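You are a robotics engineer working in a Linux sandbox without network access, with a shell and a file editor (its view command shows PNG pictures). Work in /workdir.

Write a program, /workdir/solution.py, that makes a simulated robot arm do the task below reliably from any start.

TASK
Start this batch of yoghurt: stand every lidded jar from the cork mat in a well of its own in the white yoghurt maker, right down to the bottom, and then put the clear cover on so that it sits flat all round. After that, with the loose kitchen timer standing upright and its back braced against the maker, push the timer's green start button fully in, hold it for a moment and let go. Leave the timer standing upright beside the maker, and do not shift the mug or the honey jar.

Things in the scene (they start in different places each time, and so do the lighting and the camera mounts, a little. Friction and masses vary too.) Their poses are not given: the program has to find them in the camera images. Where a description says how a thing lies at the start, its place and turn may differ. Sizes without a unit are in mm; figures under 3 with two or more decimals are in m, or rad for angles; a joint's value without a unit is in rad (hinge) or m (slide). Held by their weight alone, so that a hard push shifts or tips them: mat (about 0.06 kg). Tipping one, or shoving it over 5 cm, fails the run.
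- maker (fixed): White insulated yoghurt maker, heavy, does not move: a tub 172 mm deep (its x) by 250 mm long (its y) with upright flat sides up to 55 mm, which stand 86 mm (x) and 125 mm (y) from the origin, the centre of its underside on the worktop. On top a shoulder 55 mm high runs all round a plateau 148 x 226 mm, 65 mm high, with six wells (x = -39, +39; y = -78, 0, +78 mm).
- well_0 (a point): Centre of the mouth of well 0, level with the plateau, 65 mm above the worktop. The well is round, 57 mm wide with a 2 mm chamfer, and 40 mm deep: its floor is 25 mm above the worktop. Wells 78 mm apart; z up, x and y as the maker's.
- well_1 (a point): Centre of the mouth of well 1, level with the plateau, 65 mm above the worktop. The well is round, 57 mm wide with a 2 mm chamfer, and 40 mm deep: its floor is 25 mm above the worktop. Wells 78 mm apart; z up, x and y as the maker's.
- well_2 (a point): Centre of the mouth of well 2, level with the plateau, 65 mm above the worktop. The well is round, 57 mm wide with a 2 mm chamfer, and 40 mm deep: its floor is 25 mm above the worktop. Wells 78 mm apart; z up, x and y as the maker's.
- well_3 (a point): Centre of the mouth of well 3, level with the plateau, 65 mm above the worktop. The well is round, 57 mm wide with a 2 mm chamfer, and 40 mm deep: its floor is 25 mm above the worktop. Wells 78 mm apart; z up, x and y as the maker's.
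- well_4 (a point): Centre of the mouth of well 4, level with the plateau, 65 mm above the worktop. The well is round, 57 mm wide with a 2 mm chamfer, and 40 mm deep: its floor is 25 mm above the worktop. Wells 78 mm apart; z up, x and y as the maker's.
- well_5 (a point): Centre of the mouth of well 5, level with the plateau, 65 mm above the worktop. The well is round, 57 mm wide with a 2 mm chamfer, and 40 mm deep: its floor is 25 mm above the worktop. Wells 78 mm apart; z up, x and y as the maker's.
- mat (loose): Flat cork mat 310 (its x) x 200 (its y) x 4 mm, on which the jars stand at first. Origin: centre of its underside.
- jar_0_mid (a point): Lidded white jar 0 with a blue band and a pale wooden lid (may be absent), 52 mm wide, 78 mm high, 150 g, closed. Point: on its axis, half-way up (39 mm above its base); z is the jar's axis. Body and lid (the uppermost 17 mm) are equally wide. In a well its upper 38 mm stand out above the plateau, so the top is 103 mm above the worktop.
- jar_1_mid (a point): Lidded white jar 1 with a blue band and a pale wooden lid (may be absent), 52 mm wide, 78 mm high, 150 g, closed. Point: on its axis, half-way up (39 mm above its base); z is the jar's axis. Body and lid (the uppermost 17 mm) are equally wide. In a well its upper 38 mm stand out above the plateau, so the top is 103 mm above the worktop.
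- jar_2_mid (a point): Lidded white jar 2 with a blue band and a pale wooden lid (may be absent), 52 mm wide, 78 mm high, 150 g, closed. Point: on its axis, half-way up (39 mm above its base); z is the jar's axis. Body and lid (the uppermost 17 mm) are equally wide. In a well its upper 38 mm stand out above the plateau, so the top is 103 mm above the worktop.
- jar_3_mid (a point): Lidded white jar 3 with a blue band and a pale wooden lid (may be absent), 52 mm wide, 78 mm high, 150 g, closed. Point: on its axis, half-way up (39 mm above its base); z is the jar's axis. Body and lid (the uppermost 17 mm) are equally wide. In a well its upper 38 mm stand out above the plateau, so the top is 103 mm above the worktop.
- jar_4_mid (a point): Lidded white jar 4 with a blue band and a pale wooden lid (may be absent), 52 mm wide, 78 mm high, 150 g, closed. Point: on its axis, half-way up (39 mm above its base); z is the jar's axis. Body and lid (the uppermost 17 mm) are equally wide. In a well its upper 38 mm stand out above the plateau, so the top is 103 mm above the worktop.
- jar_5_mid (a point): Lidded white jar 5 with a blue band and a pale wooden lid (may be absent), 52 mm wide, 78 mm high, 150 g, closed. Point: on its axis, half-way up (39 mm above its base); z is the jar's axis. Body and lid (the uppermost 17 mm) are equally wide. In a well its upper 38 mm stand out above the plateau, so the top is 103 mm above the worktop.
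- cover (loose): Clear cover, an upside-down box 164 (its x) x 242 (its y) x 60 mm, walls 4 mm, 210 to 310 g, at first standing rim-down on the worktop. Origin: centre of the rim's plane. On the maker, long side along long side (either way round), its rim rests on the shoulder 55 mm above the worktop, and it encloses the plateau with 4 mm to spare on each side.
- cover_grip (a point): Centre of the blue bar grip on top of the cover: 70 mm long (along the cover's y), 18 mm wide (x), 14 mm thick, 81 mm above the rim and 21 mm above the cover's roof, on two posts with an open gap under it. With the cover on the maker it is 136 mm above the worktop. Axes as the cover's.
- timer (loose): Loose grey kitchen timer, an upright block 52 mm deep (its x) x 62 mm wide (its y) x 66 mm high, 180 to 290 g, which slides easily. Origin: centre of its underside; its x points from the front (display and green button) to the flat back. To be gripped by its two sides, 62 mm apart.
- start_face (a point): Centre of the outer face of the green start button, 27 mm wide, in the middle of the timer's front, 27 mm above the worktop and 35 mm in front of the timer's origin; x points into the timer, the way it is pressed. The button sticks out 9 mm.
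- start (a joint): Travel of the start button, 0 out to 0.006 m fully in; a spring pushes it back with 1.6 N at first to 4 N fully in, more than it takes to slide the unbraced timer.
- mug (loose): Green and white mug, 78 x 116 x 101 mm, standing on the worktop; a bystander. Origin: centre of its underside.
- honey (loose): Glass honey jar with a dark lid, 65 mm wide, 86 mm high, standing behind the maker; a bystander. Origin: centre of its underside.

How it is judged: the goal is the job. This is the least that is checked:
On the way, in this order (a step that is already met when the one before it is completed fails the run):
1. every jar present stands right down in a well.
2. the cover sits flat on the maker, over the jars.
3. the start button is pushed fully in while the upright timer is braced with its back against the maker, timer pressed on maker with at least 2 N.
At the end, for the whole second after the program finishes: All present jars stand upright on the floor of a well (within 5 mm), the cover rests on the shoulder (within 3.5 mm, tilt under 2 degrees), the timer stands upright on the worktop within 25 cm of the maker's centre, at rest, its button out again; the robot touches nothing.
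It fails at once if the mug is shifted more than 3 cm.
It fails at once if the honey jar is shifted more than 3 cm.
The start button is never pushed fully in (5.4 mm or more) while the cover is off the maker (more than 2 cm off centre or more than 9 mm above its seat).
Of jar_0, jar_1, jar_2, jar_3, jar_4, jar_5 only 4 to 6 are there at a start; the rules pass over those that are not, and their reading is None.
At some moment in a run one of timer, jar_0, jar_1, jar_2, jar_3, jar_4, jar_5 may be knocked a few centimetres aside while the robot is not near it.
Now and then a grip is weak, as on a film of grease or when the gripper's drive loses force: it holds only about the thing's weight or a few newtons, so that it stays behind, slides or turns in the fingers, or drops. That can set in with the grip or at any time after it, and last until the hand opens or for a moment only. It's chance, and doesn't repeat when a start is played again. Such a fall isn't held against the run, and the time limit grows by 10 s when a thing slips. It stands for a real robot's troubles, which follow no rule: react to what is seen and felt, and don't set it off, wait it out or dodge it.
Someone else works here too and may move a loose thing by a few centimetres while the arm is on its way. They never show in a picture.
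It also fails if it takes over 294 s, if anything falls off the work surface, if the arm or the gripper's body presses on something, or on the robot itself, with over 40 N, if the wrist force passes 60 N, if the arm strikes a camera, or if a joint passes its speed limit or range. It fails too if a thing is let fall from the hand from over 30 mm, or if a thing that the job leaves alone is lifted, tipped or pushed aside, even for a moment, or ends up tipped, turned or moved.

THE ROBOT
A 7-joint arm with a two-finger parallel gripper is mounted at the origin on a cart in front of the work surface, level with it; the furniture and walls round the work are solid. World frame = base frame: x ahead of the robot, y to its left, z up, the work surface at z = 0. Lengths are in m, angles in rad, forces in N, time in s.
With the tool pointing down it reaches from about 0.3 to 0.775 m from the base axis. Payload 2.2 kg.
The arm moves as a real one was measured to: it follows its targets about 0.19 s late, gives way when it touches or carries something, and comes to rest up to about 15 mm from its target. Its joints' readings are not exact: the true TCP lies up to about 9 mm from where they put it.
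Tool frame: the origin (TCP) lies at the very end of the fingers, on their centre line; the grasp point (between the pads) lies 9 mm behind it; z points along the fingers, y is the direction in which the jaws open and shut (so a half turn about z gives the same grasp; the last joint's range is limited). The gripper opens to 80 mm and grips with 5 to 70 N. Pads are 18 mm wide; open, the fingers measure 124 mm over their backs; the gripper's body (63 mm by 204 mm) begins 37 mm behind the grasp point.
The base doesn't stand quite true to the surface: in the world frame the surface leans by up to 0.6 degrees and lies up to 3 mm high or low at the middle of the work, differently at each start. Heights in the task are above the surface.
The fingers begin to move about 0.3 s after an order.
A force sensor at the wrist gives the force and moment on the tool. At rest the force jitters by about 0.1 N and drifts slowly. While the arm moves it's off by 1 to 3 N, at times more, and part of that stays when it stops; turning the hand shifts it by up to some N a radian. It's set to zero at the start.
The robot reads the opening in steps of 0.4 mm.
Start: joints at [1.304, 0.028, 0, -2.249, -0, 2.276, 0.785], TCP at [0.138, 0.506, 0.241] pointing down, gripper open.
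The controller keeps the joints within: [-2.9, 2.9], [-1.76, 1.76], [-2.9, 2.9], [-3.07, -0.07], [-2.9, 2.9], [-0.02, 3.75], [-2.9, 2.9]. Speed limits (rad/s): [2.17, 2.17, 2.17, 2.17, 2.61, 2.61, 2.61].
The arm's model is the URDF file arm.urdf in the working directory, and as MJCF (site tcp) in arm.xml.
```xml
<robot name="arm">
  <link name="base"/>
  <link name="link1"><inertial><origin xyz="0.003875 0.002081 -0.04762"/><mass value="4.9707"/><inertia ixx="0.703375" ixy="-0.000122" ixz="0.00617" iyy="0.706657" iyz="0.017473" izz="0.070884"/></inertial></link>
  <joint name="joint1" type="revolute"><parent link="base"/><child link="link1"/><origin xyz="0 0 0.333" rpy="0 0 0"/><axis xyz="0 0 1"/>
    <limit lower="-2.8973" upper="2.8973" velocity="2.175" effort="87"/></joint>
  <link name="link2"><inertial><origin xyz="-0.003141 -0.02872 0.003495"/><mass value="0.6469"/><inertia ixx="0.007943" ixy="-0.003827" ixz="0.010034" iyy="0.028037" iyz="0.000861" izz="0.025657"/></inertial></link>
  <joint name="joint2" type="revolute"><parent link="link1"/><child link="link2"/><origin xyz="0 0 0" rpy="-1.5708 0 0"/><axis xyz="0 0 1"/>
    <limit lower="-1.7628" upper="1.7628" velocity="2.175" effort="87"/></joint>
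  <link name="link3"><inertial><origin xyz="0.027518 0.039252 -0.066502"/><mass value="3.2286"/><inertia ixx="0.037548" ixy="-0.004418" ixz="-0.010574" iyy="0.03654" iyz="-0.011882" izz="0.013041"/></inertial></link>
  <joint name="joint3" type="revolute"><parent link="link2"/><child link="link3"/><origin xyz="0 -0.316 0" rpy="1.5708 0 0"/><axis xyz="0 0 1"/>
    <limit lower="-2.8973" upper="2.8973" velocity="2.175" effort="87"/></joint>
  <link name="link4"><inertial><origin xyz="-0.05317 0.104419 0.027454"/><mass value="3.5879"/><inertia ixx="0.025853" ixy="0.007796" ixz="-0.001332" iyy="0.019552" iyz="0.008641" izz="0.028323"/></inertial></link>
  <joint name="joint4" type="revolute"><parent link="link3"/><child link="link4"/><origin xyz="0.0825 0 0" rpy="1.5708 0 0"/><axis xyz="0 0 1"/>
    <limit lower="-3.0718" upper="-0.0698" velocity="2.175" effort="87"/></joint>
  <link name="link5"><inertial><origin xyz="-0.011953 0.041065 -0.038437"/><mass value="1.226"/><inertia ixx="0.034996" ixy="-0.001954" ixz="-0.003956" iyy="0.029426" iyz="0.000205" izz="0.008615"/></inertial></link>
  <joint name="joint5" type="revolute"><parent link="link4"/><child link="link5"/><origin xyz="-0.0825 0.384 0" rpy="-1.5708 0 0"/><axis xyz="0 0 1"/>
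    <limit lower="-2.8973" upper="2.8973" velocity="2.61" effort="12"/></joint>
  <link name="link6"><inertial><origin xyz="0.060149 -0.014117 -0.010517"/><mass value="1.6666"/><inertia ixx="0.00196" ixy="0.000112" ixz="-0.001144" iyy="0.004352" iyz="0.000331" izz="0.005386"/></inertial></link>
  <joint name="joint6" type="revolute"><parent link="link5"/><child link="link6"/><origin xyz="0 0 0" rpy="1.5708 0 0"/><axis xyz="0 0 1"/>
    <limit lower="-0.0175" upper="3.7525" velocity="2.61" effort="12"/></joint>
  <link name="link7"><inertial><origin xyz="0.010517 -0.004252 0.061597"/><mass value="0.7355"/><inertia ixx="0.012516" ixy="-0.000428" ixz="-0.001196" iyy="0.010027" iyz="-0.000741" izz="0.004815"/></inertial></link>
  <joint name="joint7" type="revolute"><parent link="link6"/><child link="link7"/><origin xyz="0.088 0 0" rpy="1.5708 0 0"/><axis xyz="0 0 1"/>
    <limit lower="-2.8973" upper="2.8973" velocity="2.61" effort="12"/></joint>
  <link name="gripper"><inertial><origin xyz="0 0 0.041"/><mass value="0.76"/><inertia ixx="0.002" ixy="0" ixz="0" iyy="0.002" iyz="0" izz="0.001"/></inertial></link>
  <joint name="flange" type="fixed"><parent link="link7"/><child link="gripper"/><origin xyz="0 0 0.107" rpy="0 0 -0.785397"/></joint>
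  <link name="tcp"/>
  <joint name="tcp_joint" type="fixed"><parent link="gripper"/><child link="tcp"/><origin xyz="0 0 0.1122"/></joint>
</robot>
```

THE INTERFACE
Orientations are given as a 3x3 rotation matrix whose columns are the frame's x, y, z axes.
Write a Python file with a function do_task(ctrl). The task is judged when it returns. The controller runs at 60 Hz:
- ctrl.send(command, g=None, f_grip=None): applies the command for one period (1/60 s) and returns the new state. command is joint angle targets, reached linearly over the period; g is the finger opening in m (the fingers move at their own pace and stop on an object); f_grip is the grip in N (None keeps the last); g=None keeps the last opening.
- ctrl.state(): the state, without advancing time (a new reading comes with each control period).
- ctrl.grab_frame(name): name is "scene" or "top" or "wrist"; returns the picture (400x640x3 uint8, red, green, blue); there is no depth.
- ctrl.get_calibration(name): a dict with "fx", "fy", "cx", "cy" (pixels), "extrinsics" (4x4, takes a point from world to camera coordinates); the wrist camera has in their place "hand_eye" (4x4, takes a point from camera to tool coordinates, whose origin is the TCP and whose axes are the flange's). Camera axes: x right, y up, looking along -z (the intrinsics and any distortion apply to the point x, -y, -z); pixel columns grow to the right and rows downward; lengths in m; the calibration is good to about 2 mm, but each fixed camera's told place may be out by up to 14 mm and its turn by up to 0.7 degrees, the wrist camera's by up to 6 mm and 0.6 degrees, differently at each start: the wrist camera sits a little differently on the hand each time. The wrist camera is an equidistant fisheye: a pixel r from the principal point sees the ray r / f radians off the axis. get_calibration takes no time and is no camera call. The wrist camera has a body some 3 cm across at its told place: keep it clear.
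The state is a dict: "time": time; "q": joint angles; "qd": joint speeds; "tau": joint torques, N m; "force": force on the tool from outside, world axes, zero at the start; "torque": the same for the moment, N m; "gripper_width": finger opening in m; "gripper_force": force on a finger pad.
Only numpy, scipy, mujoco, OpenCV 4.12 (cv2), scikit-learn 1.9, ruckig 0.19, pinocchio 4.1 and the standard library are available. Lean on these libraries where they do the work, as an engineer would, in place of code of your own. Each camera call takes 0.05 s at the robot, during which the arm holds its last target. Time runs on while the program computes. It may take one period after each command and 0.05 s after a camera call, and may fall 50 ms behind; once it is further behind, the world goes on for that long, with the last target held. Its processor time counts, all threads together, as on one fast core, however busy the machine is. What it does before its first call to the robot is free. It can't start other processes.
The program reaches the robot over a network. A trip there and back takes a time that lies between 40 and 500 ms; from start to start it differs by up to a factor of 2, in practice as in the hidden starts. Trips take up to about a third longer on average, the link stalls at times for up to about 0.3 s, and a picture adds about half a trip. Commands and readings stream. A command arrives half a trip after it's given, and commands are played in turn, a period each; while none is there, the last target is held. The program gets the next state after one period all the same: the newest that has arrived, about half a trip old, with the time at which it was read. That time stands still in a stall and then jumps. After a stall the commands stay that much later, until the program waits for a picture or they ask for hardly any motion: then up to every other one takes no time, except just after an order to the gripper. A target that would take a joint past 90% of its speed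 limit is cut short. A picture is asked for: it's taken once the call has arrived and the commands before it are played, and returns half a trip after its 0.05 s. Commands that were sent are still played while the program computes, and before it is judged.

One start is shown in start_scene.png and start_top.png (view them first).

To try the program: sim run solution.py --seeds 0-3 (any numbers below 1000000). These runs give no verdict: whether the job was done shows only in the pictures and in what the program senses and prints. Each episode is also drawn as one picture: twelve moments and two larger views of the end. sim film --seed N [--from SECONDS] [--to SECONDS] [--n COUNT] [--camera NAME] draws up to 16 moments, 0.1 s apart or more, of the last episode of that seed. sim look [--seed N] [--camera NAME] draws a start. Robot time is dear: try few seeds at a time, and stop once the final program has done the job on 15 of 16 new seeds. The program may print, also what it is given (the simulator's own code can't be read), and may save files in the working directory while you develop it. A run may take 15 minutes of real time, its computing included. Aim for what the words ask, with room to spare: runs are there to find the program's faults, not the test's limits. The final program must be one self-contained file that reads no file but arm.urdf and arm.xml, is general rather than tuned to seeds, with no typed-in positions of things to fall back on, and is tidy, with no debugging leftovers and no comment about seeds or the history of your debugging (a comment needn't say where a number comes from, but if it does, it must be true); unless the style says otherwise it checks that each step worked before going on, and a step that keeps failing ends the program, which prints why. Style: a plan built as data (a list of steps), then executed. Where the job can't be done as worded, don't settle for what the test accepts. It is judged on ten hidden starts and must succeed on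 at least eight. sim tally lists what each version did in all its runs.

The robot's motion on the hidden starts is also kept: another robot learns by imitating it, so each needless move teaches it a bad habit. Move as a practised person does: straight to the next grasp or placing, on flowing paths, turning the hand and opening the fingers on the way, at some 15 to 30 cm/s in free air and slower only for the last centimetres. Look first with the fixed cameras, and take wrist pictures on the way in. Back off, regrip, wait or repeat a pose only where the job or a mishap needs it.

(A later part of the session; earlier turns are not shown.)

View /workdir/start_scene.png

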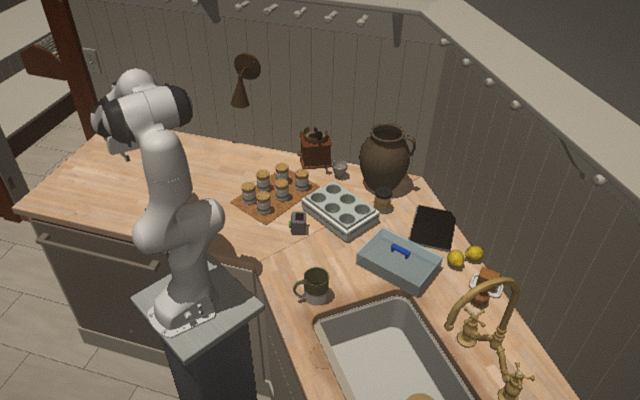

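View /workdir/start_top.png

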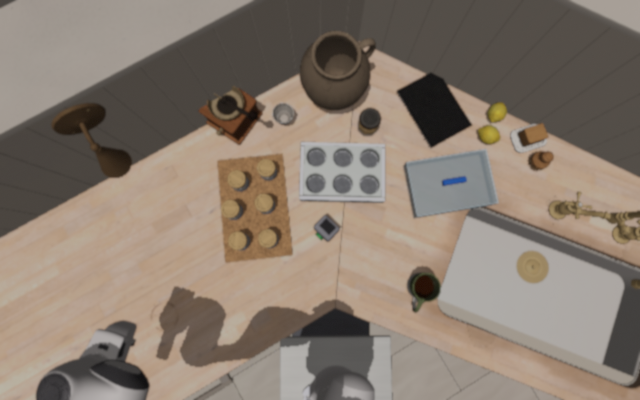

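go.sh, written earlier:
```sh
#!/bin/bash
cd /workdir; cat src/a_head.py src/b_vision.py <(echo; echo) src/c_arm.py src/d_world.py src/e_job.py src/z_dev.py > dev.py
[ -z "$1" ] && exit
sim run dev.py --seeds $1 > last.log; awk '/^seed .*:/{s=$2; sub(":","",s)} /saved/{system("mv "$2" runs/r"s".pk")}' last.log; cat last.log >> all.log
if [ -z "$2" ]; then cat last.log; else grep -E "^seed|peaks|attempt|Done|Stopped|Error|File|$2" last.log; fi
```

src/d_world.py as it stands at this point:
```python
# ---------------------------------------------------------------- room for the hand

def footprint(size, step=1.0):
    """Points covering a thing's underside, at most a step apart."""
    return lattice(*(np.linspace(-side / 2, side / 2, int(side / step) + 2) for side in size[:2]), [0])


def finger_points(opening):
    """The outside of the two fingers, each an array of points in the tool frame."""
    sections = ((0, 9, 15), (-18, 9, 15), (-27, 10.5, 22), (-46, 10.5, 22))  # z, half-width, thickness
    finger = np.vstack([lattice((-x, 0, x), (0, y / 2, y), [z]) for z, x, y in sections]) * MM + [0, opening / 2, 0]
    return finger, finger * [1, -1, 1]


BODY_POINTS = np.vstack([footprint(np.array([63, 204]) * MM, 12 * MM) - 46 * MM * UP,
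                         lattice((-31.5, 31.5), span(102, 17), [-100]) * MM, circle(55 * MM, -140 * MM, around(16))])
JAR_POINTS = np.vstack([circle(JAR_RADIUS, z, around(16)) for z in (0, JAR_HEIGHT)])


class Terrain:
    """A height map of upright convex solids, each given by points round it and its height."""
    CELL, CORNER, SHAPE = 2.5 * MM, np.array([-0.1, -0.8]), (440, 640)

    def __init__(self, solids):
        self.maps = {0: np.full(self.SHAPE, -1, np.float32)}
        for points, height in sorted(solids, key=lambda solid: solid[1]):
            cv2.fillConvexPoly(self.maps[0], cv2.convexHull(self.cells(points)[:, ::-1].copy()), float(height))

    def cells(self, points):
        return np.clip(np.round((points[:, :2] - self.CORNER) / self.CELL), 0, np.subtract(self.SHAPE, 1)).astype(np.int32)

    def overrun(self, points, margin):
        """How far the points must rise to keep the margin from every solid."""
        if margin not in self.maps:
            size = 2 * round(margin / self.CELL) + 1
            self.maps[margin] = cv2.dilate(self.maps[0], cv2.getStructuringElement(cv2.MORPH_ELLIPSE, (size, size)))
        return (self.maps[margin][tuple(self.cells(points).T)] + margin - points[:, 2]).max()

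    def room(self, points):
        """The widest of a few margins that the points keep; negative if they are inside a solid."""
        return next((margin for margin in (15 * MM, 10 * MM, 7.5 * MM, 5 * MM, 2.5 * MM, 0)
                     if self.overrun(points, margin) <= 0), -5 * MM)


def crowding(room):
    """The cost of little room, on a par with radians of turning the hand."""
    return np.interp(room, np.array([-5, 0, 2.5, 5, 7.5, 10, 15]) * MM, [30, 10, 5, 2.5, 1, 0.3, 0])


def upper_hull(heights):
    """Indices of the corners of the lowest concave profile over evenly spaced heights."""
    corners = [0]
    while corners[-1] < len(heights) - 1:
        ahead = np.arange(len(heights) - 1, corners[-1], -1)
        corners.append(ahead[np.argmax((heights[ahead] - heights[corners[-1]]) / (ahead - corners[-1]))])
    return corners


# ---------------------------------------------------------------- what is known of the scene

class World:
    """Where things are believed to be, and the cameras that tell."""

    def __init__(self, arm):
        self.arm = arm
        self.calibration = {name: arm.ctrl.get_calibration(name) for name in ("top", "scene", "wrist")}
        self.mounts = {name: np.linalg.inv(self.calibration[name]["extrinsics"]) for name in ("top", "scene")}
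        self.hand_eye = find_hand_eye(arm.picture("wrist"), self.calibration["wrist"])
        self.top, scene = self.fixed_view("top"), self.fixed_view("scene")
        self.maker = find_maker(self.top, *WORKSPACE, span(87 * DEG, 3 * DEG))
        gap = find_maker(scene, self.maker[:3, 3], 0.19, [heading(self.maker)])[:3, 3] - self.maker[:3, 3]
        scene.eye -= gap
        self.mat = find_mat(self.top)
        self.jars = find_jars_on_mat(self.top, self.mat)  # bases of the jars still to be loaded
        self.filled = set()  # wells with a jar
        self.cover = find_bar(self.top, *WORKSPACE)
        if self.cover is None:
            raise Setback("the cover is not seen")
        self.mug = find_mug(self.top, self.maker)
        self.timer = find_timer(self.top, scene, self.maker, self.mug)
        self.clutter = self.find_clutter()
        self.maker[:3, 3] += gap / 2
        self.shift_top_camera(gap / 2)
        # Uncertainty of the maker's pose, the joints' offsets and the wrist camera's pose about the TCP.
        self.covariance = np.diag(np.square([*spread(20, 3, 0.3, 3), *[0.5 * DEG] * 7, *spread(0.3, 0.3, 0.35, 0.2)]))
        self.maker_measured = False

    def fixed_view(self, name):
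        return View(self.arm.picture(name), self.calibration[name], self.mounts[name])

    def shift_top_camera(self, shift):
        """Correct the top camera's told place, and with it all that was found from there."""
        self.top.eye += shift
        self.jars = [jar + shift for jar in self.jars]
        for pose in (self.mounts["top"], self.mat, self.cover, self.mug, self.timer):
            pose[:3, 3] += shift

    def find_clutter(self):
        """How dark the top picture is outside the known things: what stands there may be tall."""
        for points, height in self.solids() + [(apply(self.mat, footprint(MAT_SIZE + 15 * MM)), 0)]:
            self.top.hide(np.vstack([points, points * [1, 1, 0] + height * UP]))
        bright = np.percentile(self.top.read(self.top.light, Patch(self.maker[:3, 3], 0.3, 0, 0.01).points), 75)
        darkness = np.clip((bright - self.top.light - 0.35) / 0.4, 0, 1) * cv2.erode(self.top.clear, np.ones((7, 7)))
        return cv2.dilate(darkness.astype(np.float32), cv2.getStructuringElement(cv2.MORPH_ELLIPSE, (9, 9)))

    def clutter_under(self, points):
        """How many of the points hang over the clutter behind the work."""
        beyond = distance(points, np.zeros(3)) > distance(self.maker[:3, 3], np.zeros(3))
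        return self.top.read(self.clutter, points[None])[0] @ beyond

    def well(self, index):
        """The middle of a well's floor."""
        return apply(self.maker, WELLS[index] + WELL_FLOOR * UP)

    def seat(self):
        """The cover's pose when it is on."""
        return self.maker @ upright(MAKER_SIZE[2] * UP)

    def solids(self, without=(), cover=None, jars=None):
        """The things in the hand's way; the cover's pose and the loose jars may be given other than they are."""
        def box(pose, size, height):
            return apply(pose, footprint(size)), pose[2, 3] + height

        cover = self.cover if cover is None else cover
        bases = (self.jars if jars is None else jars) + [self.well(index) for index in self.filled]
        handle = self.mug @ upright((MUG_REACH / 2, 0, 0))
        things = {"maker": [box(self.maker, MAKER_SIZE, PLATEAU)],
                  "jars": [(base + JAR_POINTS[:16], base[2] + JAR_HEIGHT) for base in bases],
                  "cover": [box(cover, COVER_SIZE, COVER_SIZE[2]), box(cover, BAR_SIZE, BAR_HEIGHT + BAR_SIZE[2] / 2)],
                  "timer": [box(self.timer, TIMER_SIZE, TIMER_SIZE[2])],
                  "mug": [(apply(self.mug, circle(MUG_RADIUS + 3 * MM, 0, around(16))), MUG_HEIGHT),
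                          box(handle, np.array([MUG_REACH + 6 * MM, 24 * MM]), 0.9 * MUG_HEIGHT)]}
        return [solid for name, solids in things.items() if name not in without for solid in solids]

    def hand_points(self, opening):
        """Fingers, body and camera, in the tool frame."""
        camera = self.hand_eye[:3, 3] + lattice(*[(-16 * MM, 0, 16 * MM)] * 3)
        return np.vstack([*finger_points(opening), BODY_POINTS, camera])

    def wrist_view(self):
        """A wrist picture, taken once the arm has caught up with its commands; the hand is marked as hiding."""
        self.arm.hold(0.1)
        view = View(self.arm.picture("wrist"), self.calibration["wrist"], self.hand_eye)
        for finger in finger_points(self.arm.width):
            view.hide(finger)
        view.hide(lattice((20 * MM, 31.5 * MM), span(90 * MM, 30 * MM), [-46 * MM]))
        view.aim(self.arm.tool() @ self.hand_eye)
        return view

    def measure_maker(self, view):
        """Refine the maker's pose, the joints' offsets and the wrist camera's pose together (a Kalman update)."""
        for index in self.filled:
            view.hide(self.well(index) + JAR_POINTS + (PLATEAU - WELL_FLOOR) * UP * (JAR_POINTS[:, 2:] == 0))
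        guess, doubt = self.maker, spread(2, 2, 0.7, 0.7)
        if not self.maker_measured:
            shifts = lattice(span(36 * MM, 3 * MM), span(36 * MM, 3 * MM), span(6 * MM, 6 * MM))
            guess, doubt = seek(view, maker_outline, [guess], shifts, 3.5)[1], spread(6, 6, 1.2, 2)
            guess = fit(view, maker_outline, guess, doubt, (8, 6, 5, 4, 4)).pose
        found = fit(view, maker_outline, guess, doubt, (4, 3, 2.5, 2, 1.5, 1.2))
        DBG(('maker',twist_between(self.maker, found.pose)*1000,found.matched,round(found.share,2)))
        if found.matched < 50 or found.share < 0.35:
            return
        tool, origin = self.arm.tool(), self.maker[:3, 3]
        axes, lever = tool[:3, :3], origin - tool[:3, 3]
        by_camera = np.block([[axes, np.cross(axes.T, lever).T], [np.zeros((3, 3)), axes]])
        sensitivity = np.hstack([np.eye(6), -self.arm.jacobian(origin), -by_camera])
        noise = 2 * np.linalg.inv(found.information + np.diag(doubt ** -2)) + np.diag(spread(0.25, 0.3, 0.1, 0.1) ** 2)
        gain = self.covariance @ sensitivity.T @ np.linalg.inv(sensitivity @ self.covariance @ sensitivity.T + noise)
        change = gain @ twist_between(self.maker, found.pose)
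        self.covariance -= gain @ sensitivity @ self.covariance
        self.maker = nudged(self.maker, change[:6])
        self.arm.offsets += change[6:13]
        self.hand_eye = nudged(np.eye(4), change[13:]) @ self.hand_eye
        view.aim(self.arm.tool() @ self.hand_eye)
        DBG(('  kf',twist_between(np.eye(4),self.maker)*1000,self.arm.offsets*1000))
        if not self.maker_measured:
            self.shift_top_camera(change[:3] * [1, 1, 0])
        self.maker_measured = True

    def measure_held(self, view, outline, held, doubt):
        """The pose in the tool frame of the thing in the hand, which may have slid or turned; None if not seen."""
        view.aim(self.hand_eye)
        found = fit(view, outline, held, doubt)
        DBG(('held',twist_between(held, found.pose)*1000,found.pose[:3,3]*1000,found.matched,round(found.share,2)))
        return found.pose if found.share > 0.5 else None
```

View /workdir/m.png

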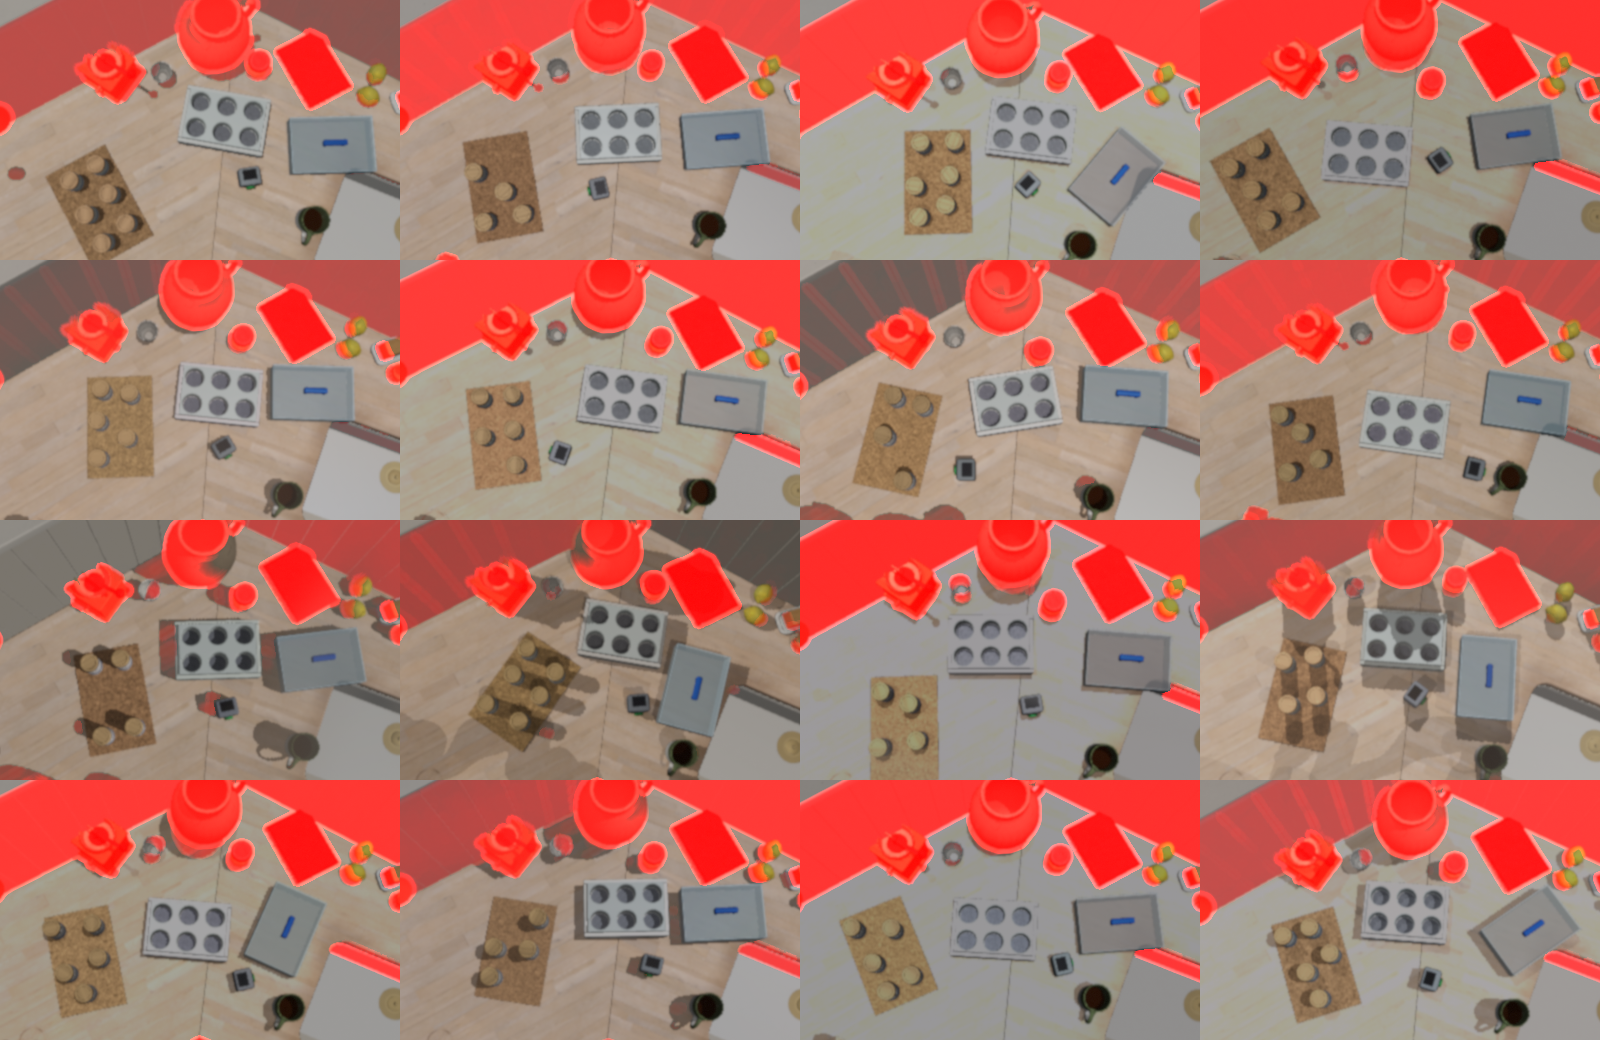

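```bash
cd /workdir; sed -i 's|(bright - self.top.light - 0.35) / 0.4|(bright - self.top.light - 0.25) / 0.4|' src/d_world.py; time ./go.sh 0
```

```text
seed 0: ran (76.32 s, 0.66 s of it while the program computed)
  peaks (forces smoothed over 0.04 s; joint_speed as a share of its limit): {'wrist_N': 7.39, 'joint_speed': 0.62}; upsets: ['jar_0 knocked at 51.2 s']
  printed:
    late room 0.015
    0.4 Step(action='load_jar', arguments=(3,))
    jar [481.7 405.2  11.6] 101 0.96 47
    jar [363.2 239.9  10. ] 97 0.84 39
    jar [445.7 293.3  15.4] 94 0.92 36
    jar [386.3 355.1  10.3] 90 0.78 16
    grasp [ 0.  -0.2 53.4] 0.05135 39.965166449546814 [-2.2 -1.4  0.3]
    held [ 1.2  0.3 -0.4 -1.9 -5.5 -0. ] [ 1.2  0.3 52.9] 84 0.92
    maker [ -1.1  -8.    7.1 -20.4 -15.   34.1] 263 0.68
      kf [ 658.1  -36.3    0.9   -3.4   -0.8 -168.4] [-0.7  7.4  4.8 -5.3  7.5 -2.9  1. ]
    lower [ 0.8 -0.4  2.7  0.1 -2.1 -1.3] [-2.8 -0.7  3.2]
    8.4 Step(action='load_jar', arguments=(4,))
    jar [521.9 330.7   7. ] 95 0.89 23
    grasp [ 0.7 -0.1 54.4] 0.05135 39.994298815727234 [-1.9 -1.2  0.3]
    held [ 0.7  0.2 -0.2  1.7 22.7 -0. ] [ 1.4  0.2 54.1] 84 0.92
    maker [ 0.4 -0.1  0.7 -0.7 -1.2 -0. ] 166 0.46
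      kf [ 658.2  -34.6    0.9   -0.7   -0.8 -170.9] [-0.8  7.7  6.2 -5.8  9.9 -3.   2.7]
    lower [-0.6  2.3 39.1  0.2 -0.8 -1.5] [-2.  -1.4  4.7]
    15.9 s, load_jar, attempt 1: the jar caught on the well's rim
    15.9 Step(action='load_jar', arguments=(4,))
    held [ 0.4  0.  -1.4 -0.4 -5.2  0. ] [ 1.7  0.2 52.8] 86 0.95
    maker [ 0.  -0.3  0.2 -0.  -0.5 -0.3] 172 0.47
      kf [ 658.7  -34.7    1.1   -0.5   -1.2 -171.4] [-1.1  8.3  6.7 -4.9  9.4 -2.6  3.4]
    lower [ 1.1 -0.1  1.1 -0.1 -2.6 -0.2] [-2.6 -1.6  3.2]
    18.8 Step(action='load_jar', arguments=(5,))
    jar [300.9 305.6   4.4] 109 0.94 37
    jar [356.3 241.5   4.8] 94 0.82 25
    grasp [ 2.3 -1.6 53.3] 0.05135 39.998921155929565 [-1.8 -1.3  0.2]
    held [ -0.2   0.1  -2.1  -2.3 -27.9  -0. ] [ 2.2  0.1 51.2] 82 0.88
    maker [-0.5 -0.  -0.2  4.8  2.3 -0.3] 98 0.41
      kf [ 658.8  -36.2    1.1   -0.3   -1.7 -172.3] [-1.   8.7  4.4 -3.7  9.2 -2.7  2.8]
    lower [-0.7  0.5 38.9  1.  -3.7  0.7] [-2.3 -1.7  4.3]
    26.5 s, load_jar, attempt 1: the jar caught on the well's rim
    26.5 Step(action='load_jar', arguments=(5,))
    held [ 0.1  0.1 -0.2 -2.3 -1.3 -0. ] [ 2.3  0.2 51. ] 85 0.91
    maker [ 0.1 -0.1  0.6  3.3 -0.6 -0.6] 114 0.48
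      kf [ 659.   -37.2    0.9    0.8   -2.1 -174.4] [-0.7  9.6  2.3 -3.1 10.7 -2.1  2.5]
    lower [ 0.1  0.3  1.   0.4 -0.3 -2. ] [-2.2 -0.1  3.3]
    29.8 Step(action='load_jar', arguments=(0,))
    jar [381.9 354.8   7.7] 92 0.84 30
    jar [303.  303.3   5.1] 103 0.89 20
    grasp [ 0.8 -0.4 53.5] 0.05135 39.99517500400543 [-2.  -1.4  0.7]
    held [ 1.5  0.1 -0.9  0.8 16.8 -0. ] [ 2.3  0.1 52.6] 85 0.93
    maker [-0.1  0.1  0.1 -1.7  1.4  1.2] 181 0.75
      kf [ 658.8  -38.5    1.     0.4   -1.9 -176.9] [-0.4  9.3 -0.5 -3.3 12.2 -2.4  2.3]
    lower [ 1.2 -0.2 -2.   1.  -3.4 -1. ] [-2.3 -0.9  1.9]
    39.0 Step(action='load_jar', arguments=(1,))
    jar [476.9 401.1   6.8] 93 0.85 38
    grasp [ 0.7 -0.2 54.3] 0.05135 39.9970668554306 [-2.  -1.   0.9]
    held [ -1.    0.1  -0.8  -0.9 -28.7  -0. ] [-0.3  0.1 53.5] 81 0.87
    maker [ 0.1  0.3  0.4  0.3 -0.7  1.3] 138 0.72
      kf [ 658.3  -39.3    1.2    1.    -1.4 -178.6] [-0.5  8.3 -2.  -4.5 13.8 -3.2  1.9]
    lower [ 0.1  1.4 38.6  0.8 -1.5  0.6] [-2.3 -1.6  3.7]
    47.1 s, load_jar, attempt 1: the jar caught on the well's rim
    47.1 Step(action='load_jar', arguments=(1,))
    held [-0.1  0.1  0.1 -1.7 -1.2 -0. ] [-0.4  0.2 53.6] 84 0.9
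    maker [-0.  -0.5  0.1  0.5  1.7  0.9] 135 0.72
      kf [ 658.2  -38.9    1.2    1.    -0.6 -177.1] [-1.   8.5 -0.8 -3.9 13.8 -3.8  1.1]
    lower [ 1.1  0.2  0.4 -0.3 -1.8 -2.2] [-2.3  0.1  3.1]
    49.8 Step(action='load_jar', arguments=(2,))
    jar [303.  303.1   7.8] 92 0.86 38
    grasp [ 0.3 -0.7 53.2] 0.05135 39.99738335609436 [-1.9 -0.8  0.9]
    held [ 6.5 -0.2  7.9  0.6 41.7 -0. ] [ 6.8 -0.2 61.2] 87 0.88
    maker [-0.5 -1.1 -0.1 -2.8 -3.4 -4.4] 14 0.33
    lower [-0.8  0.4  5.3  0.   1.5 -0.2] [-3.9 -0.8  5.4]
    57.8 s, load_jar, attempt 1: the jar caught on the well's rim
    57.8 Step(action='load_jar', arguments=(2,))
    held [-0.1  0.   1.7  1.1  9.1 -0. ] [ 6.6 -0.2 62.8] 85 0.89
    maker [-0.5 -0.2  1.   1.2 -1.5 -7.9] 28 0.35
    lower [ 1.4 -0.4  3.6 -0.  -3.  -2.9] [-2.4 -0.6  3.7]
    60.6 Step(action='check_mat', arguments=())
    63.0 Step(action='put_cover_on', arguments=())
    cover [ 586.7 -352.7   -1.5] [-0.1  0.1  1.6] 148 0.97
    grasp [-0.3 -0.5 72.8] 0.017775 39.98614847660065 [-0.6  0.1  0.5]
    held [-0.8 -0.1 -0.3  0.6  2.3 -0.1] [-1.1 -0.1 72.4] 69 0.99
    lower [ 0.3 -0.4 -0.8  0.2  0.7 -2.8] [-1.4 -0.   2.3]
    cover [660.4 -30.3  55.1] [  0.1  -0.1 -10.1] 113 0.87
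    seat [ 2.2  8.6 -1.2  0.  -0.3 -0. ]
    70.2 Step(action='brace_timer', arguments=())
    timer [572.2 -95.3  -8.7] 170.2 [(0.16, 0.13), (0.28, -0.09)]
    72.2 s, brace_timer, attempt 1: the timer is not seen
    72.2 Step(action='brace_timer', arguments=())
    timer [ 571.1 -105.6  -11.8] 169.2 [(0.18, 0.13), (0.29, -0.1)]
    72.8 s, brace_timer, attempt 2: the timer is not seen
    72.8 Step(action='brace_timer', arguments=())
    timer [ 571.6 -105.7  -14.2] 168.8 [(0.17, 0.13), (0.3, -0.1)]
    73.5 s, brace_timer, attempt 3: the timer is not seen
    73.5 Step(action='brace_timer', arguments=())
    timer [ 572.3 -104.6  -18.1] 168.9 [(0.17, 0.13), (0.3, -0.1)]
    74.2 s, brace_timer, attempt 4: the timer is not seen
    74.2 Step(action='brace_timer', arguments=())
    timer [580.7 -58.6 -17.2] 169.7 [(0.21, 0.12), (0.26, -0.09)]
    74.9 s, brace_timer, attempt 5: the timer is not seen
    Stopped: brace_timer keeps failing.
    saved runs/68630028.pk
seed 0 drawn, picture: /workdir/pics/film_36_0.png
1 run

real	1m47.678s
user	0m0.033s
sys	0m0.027s
```

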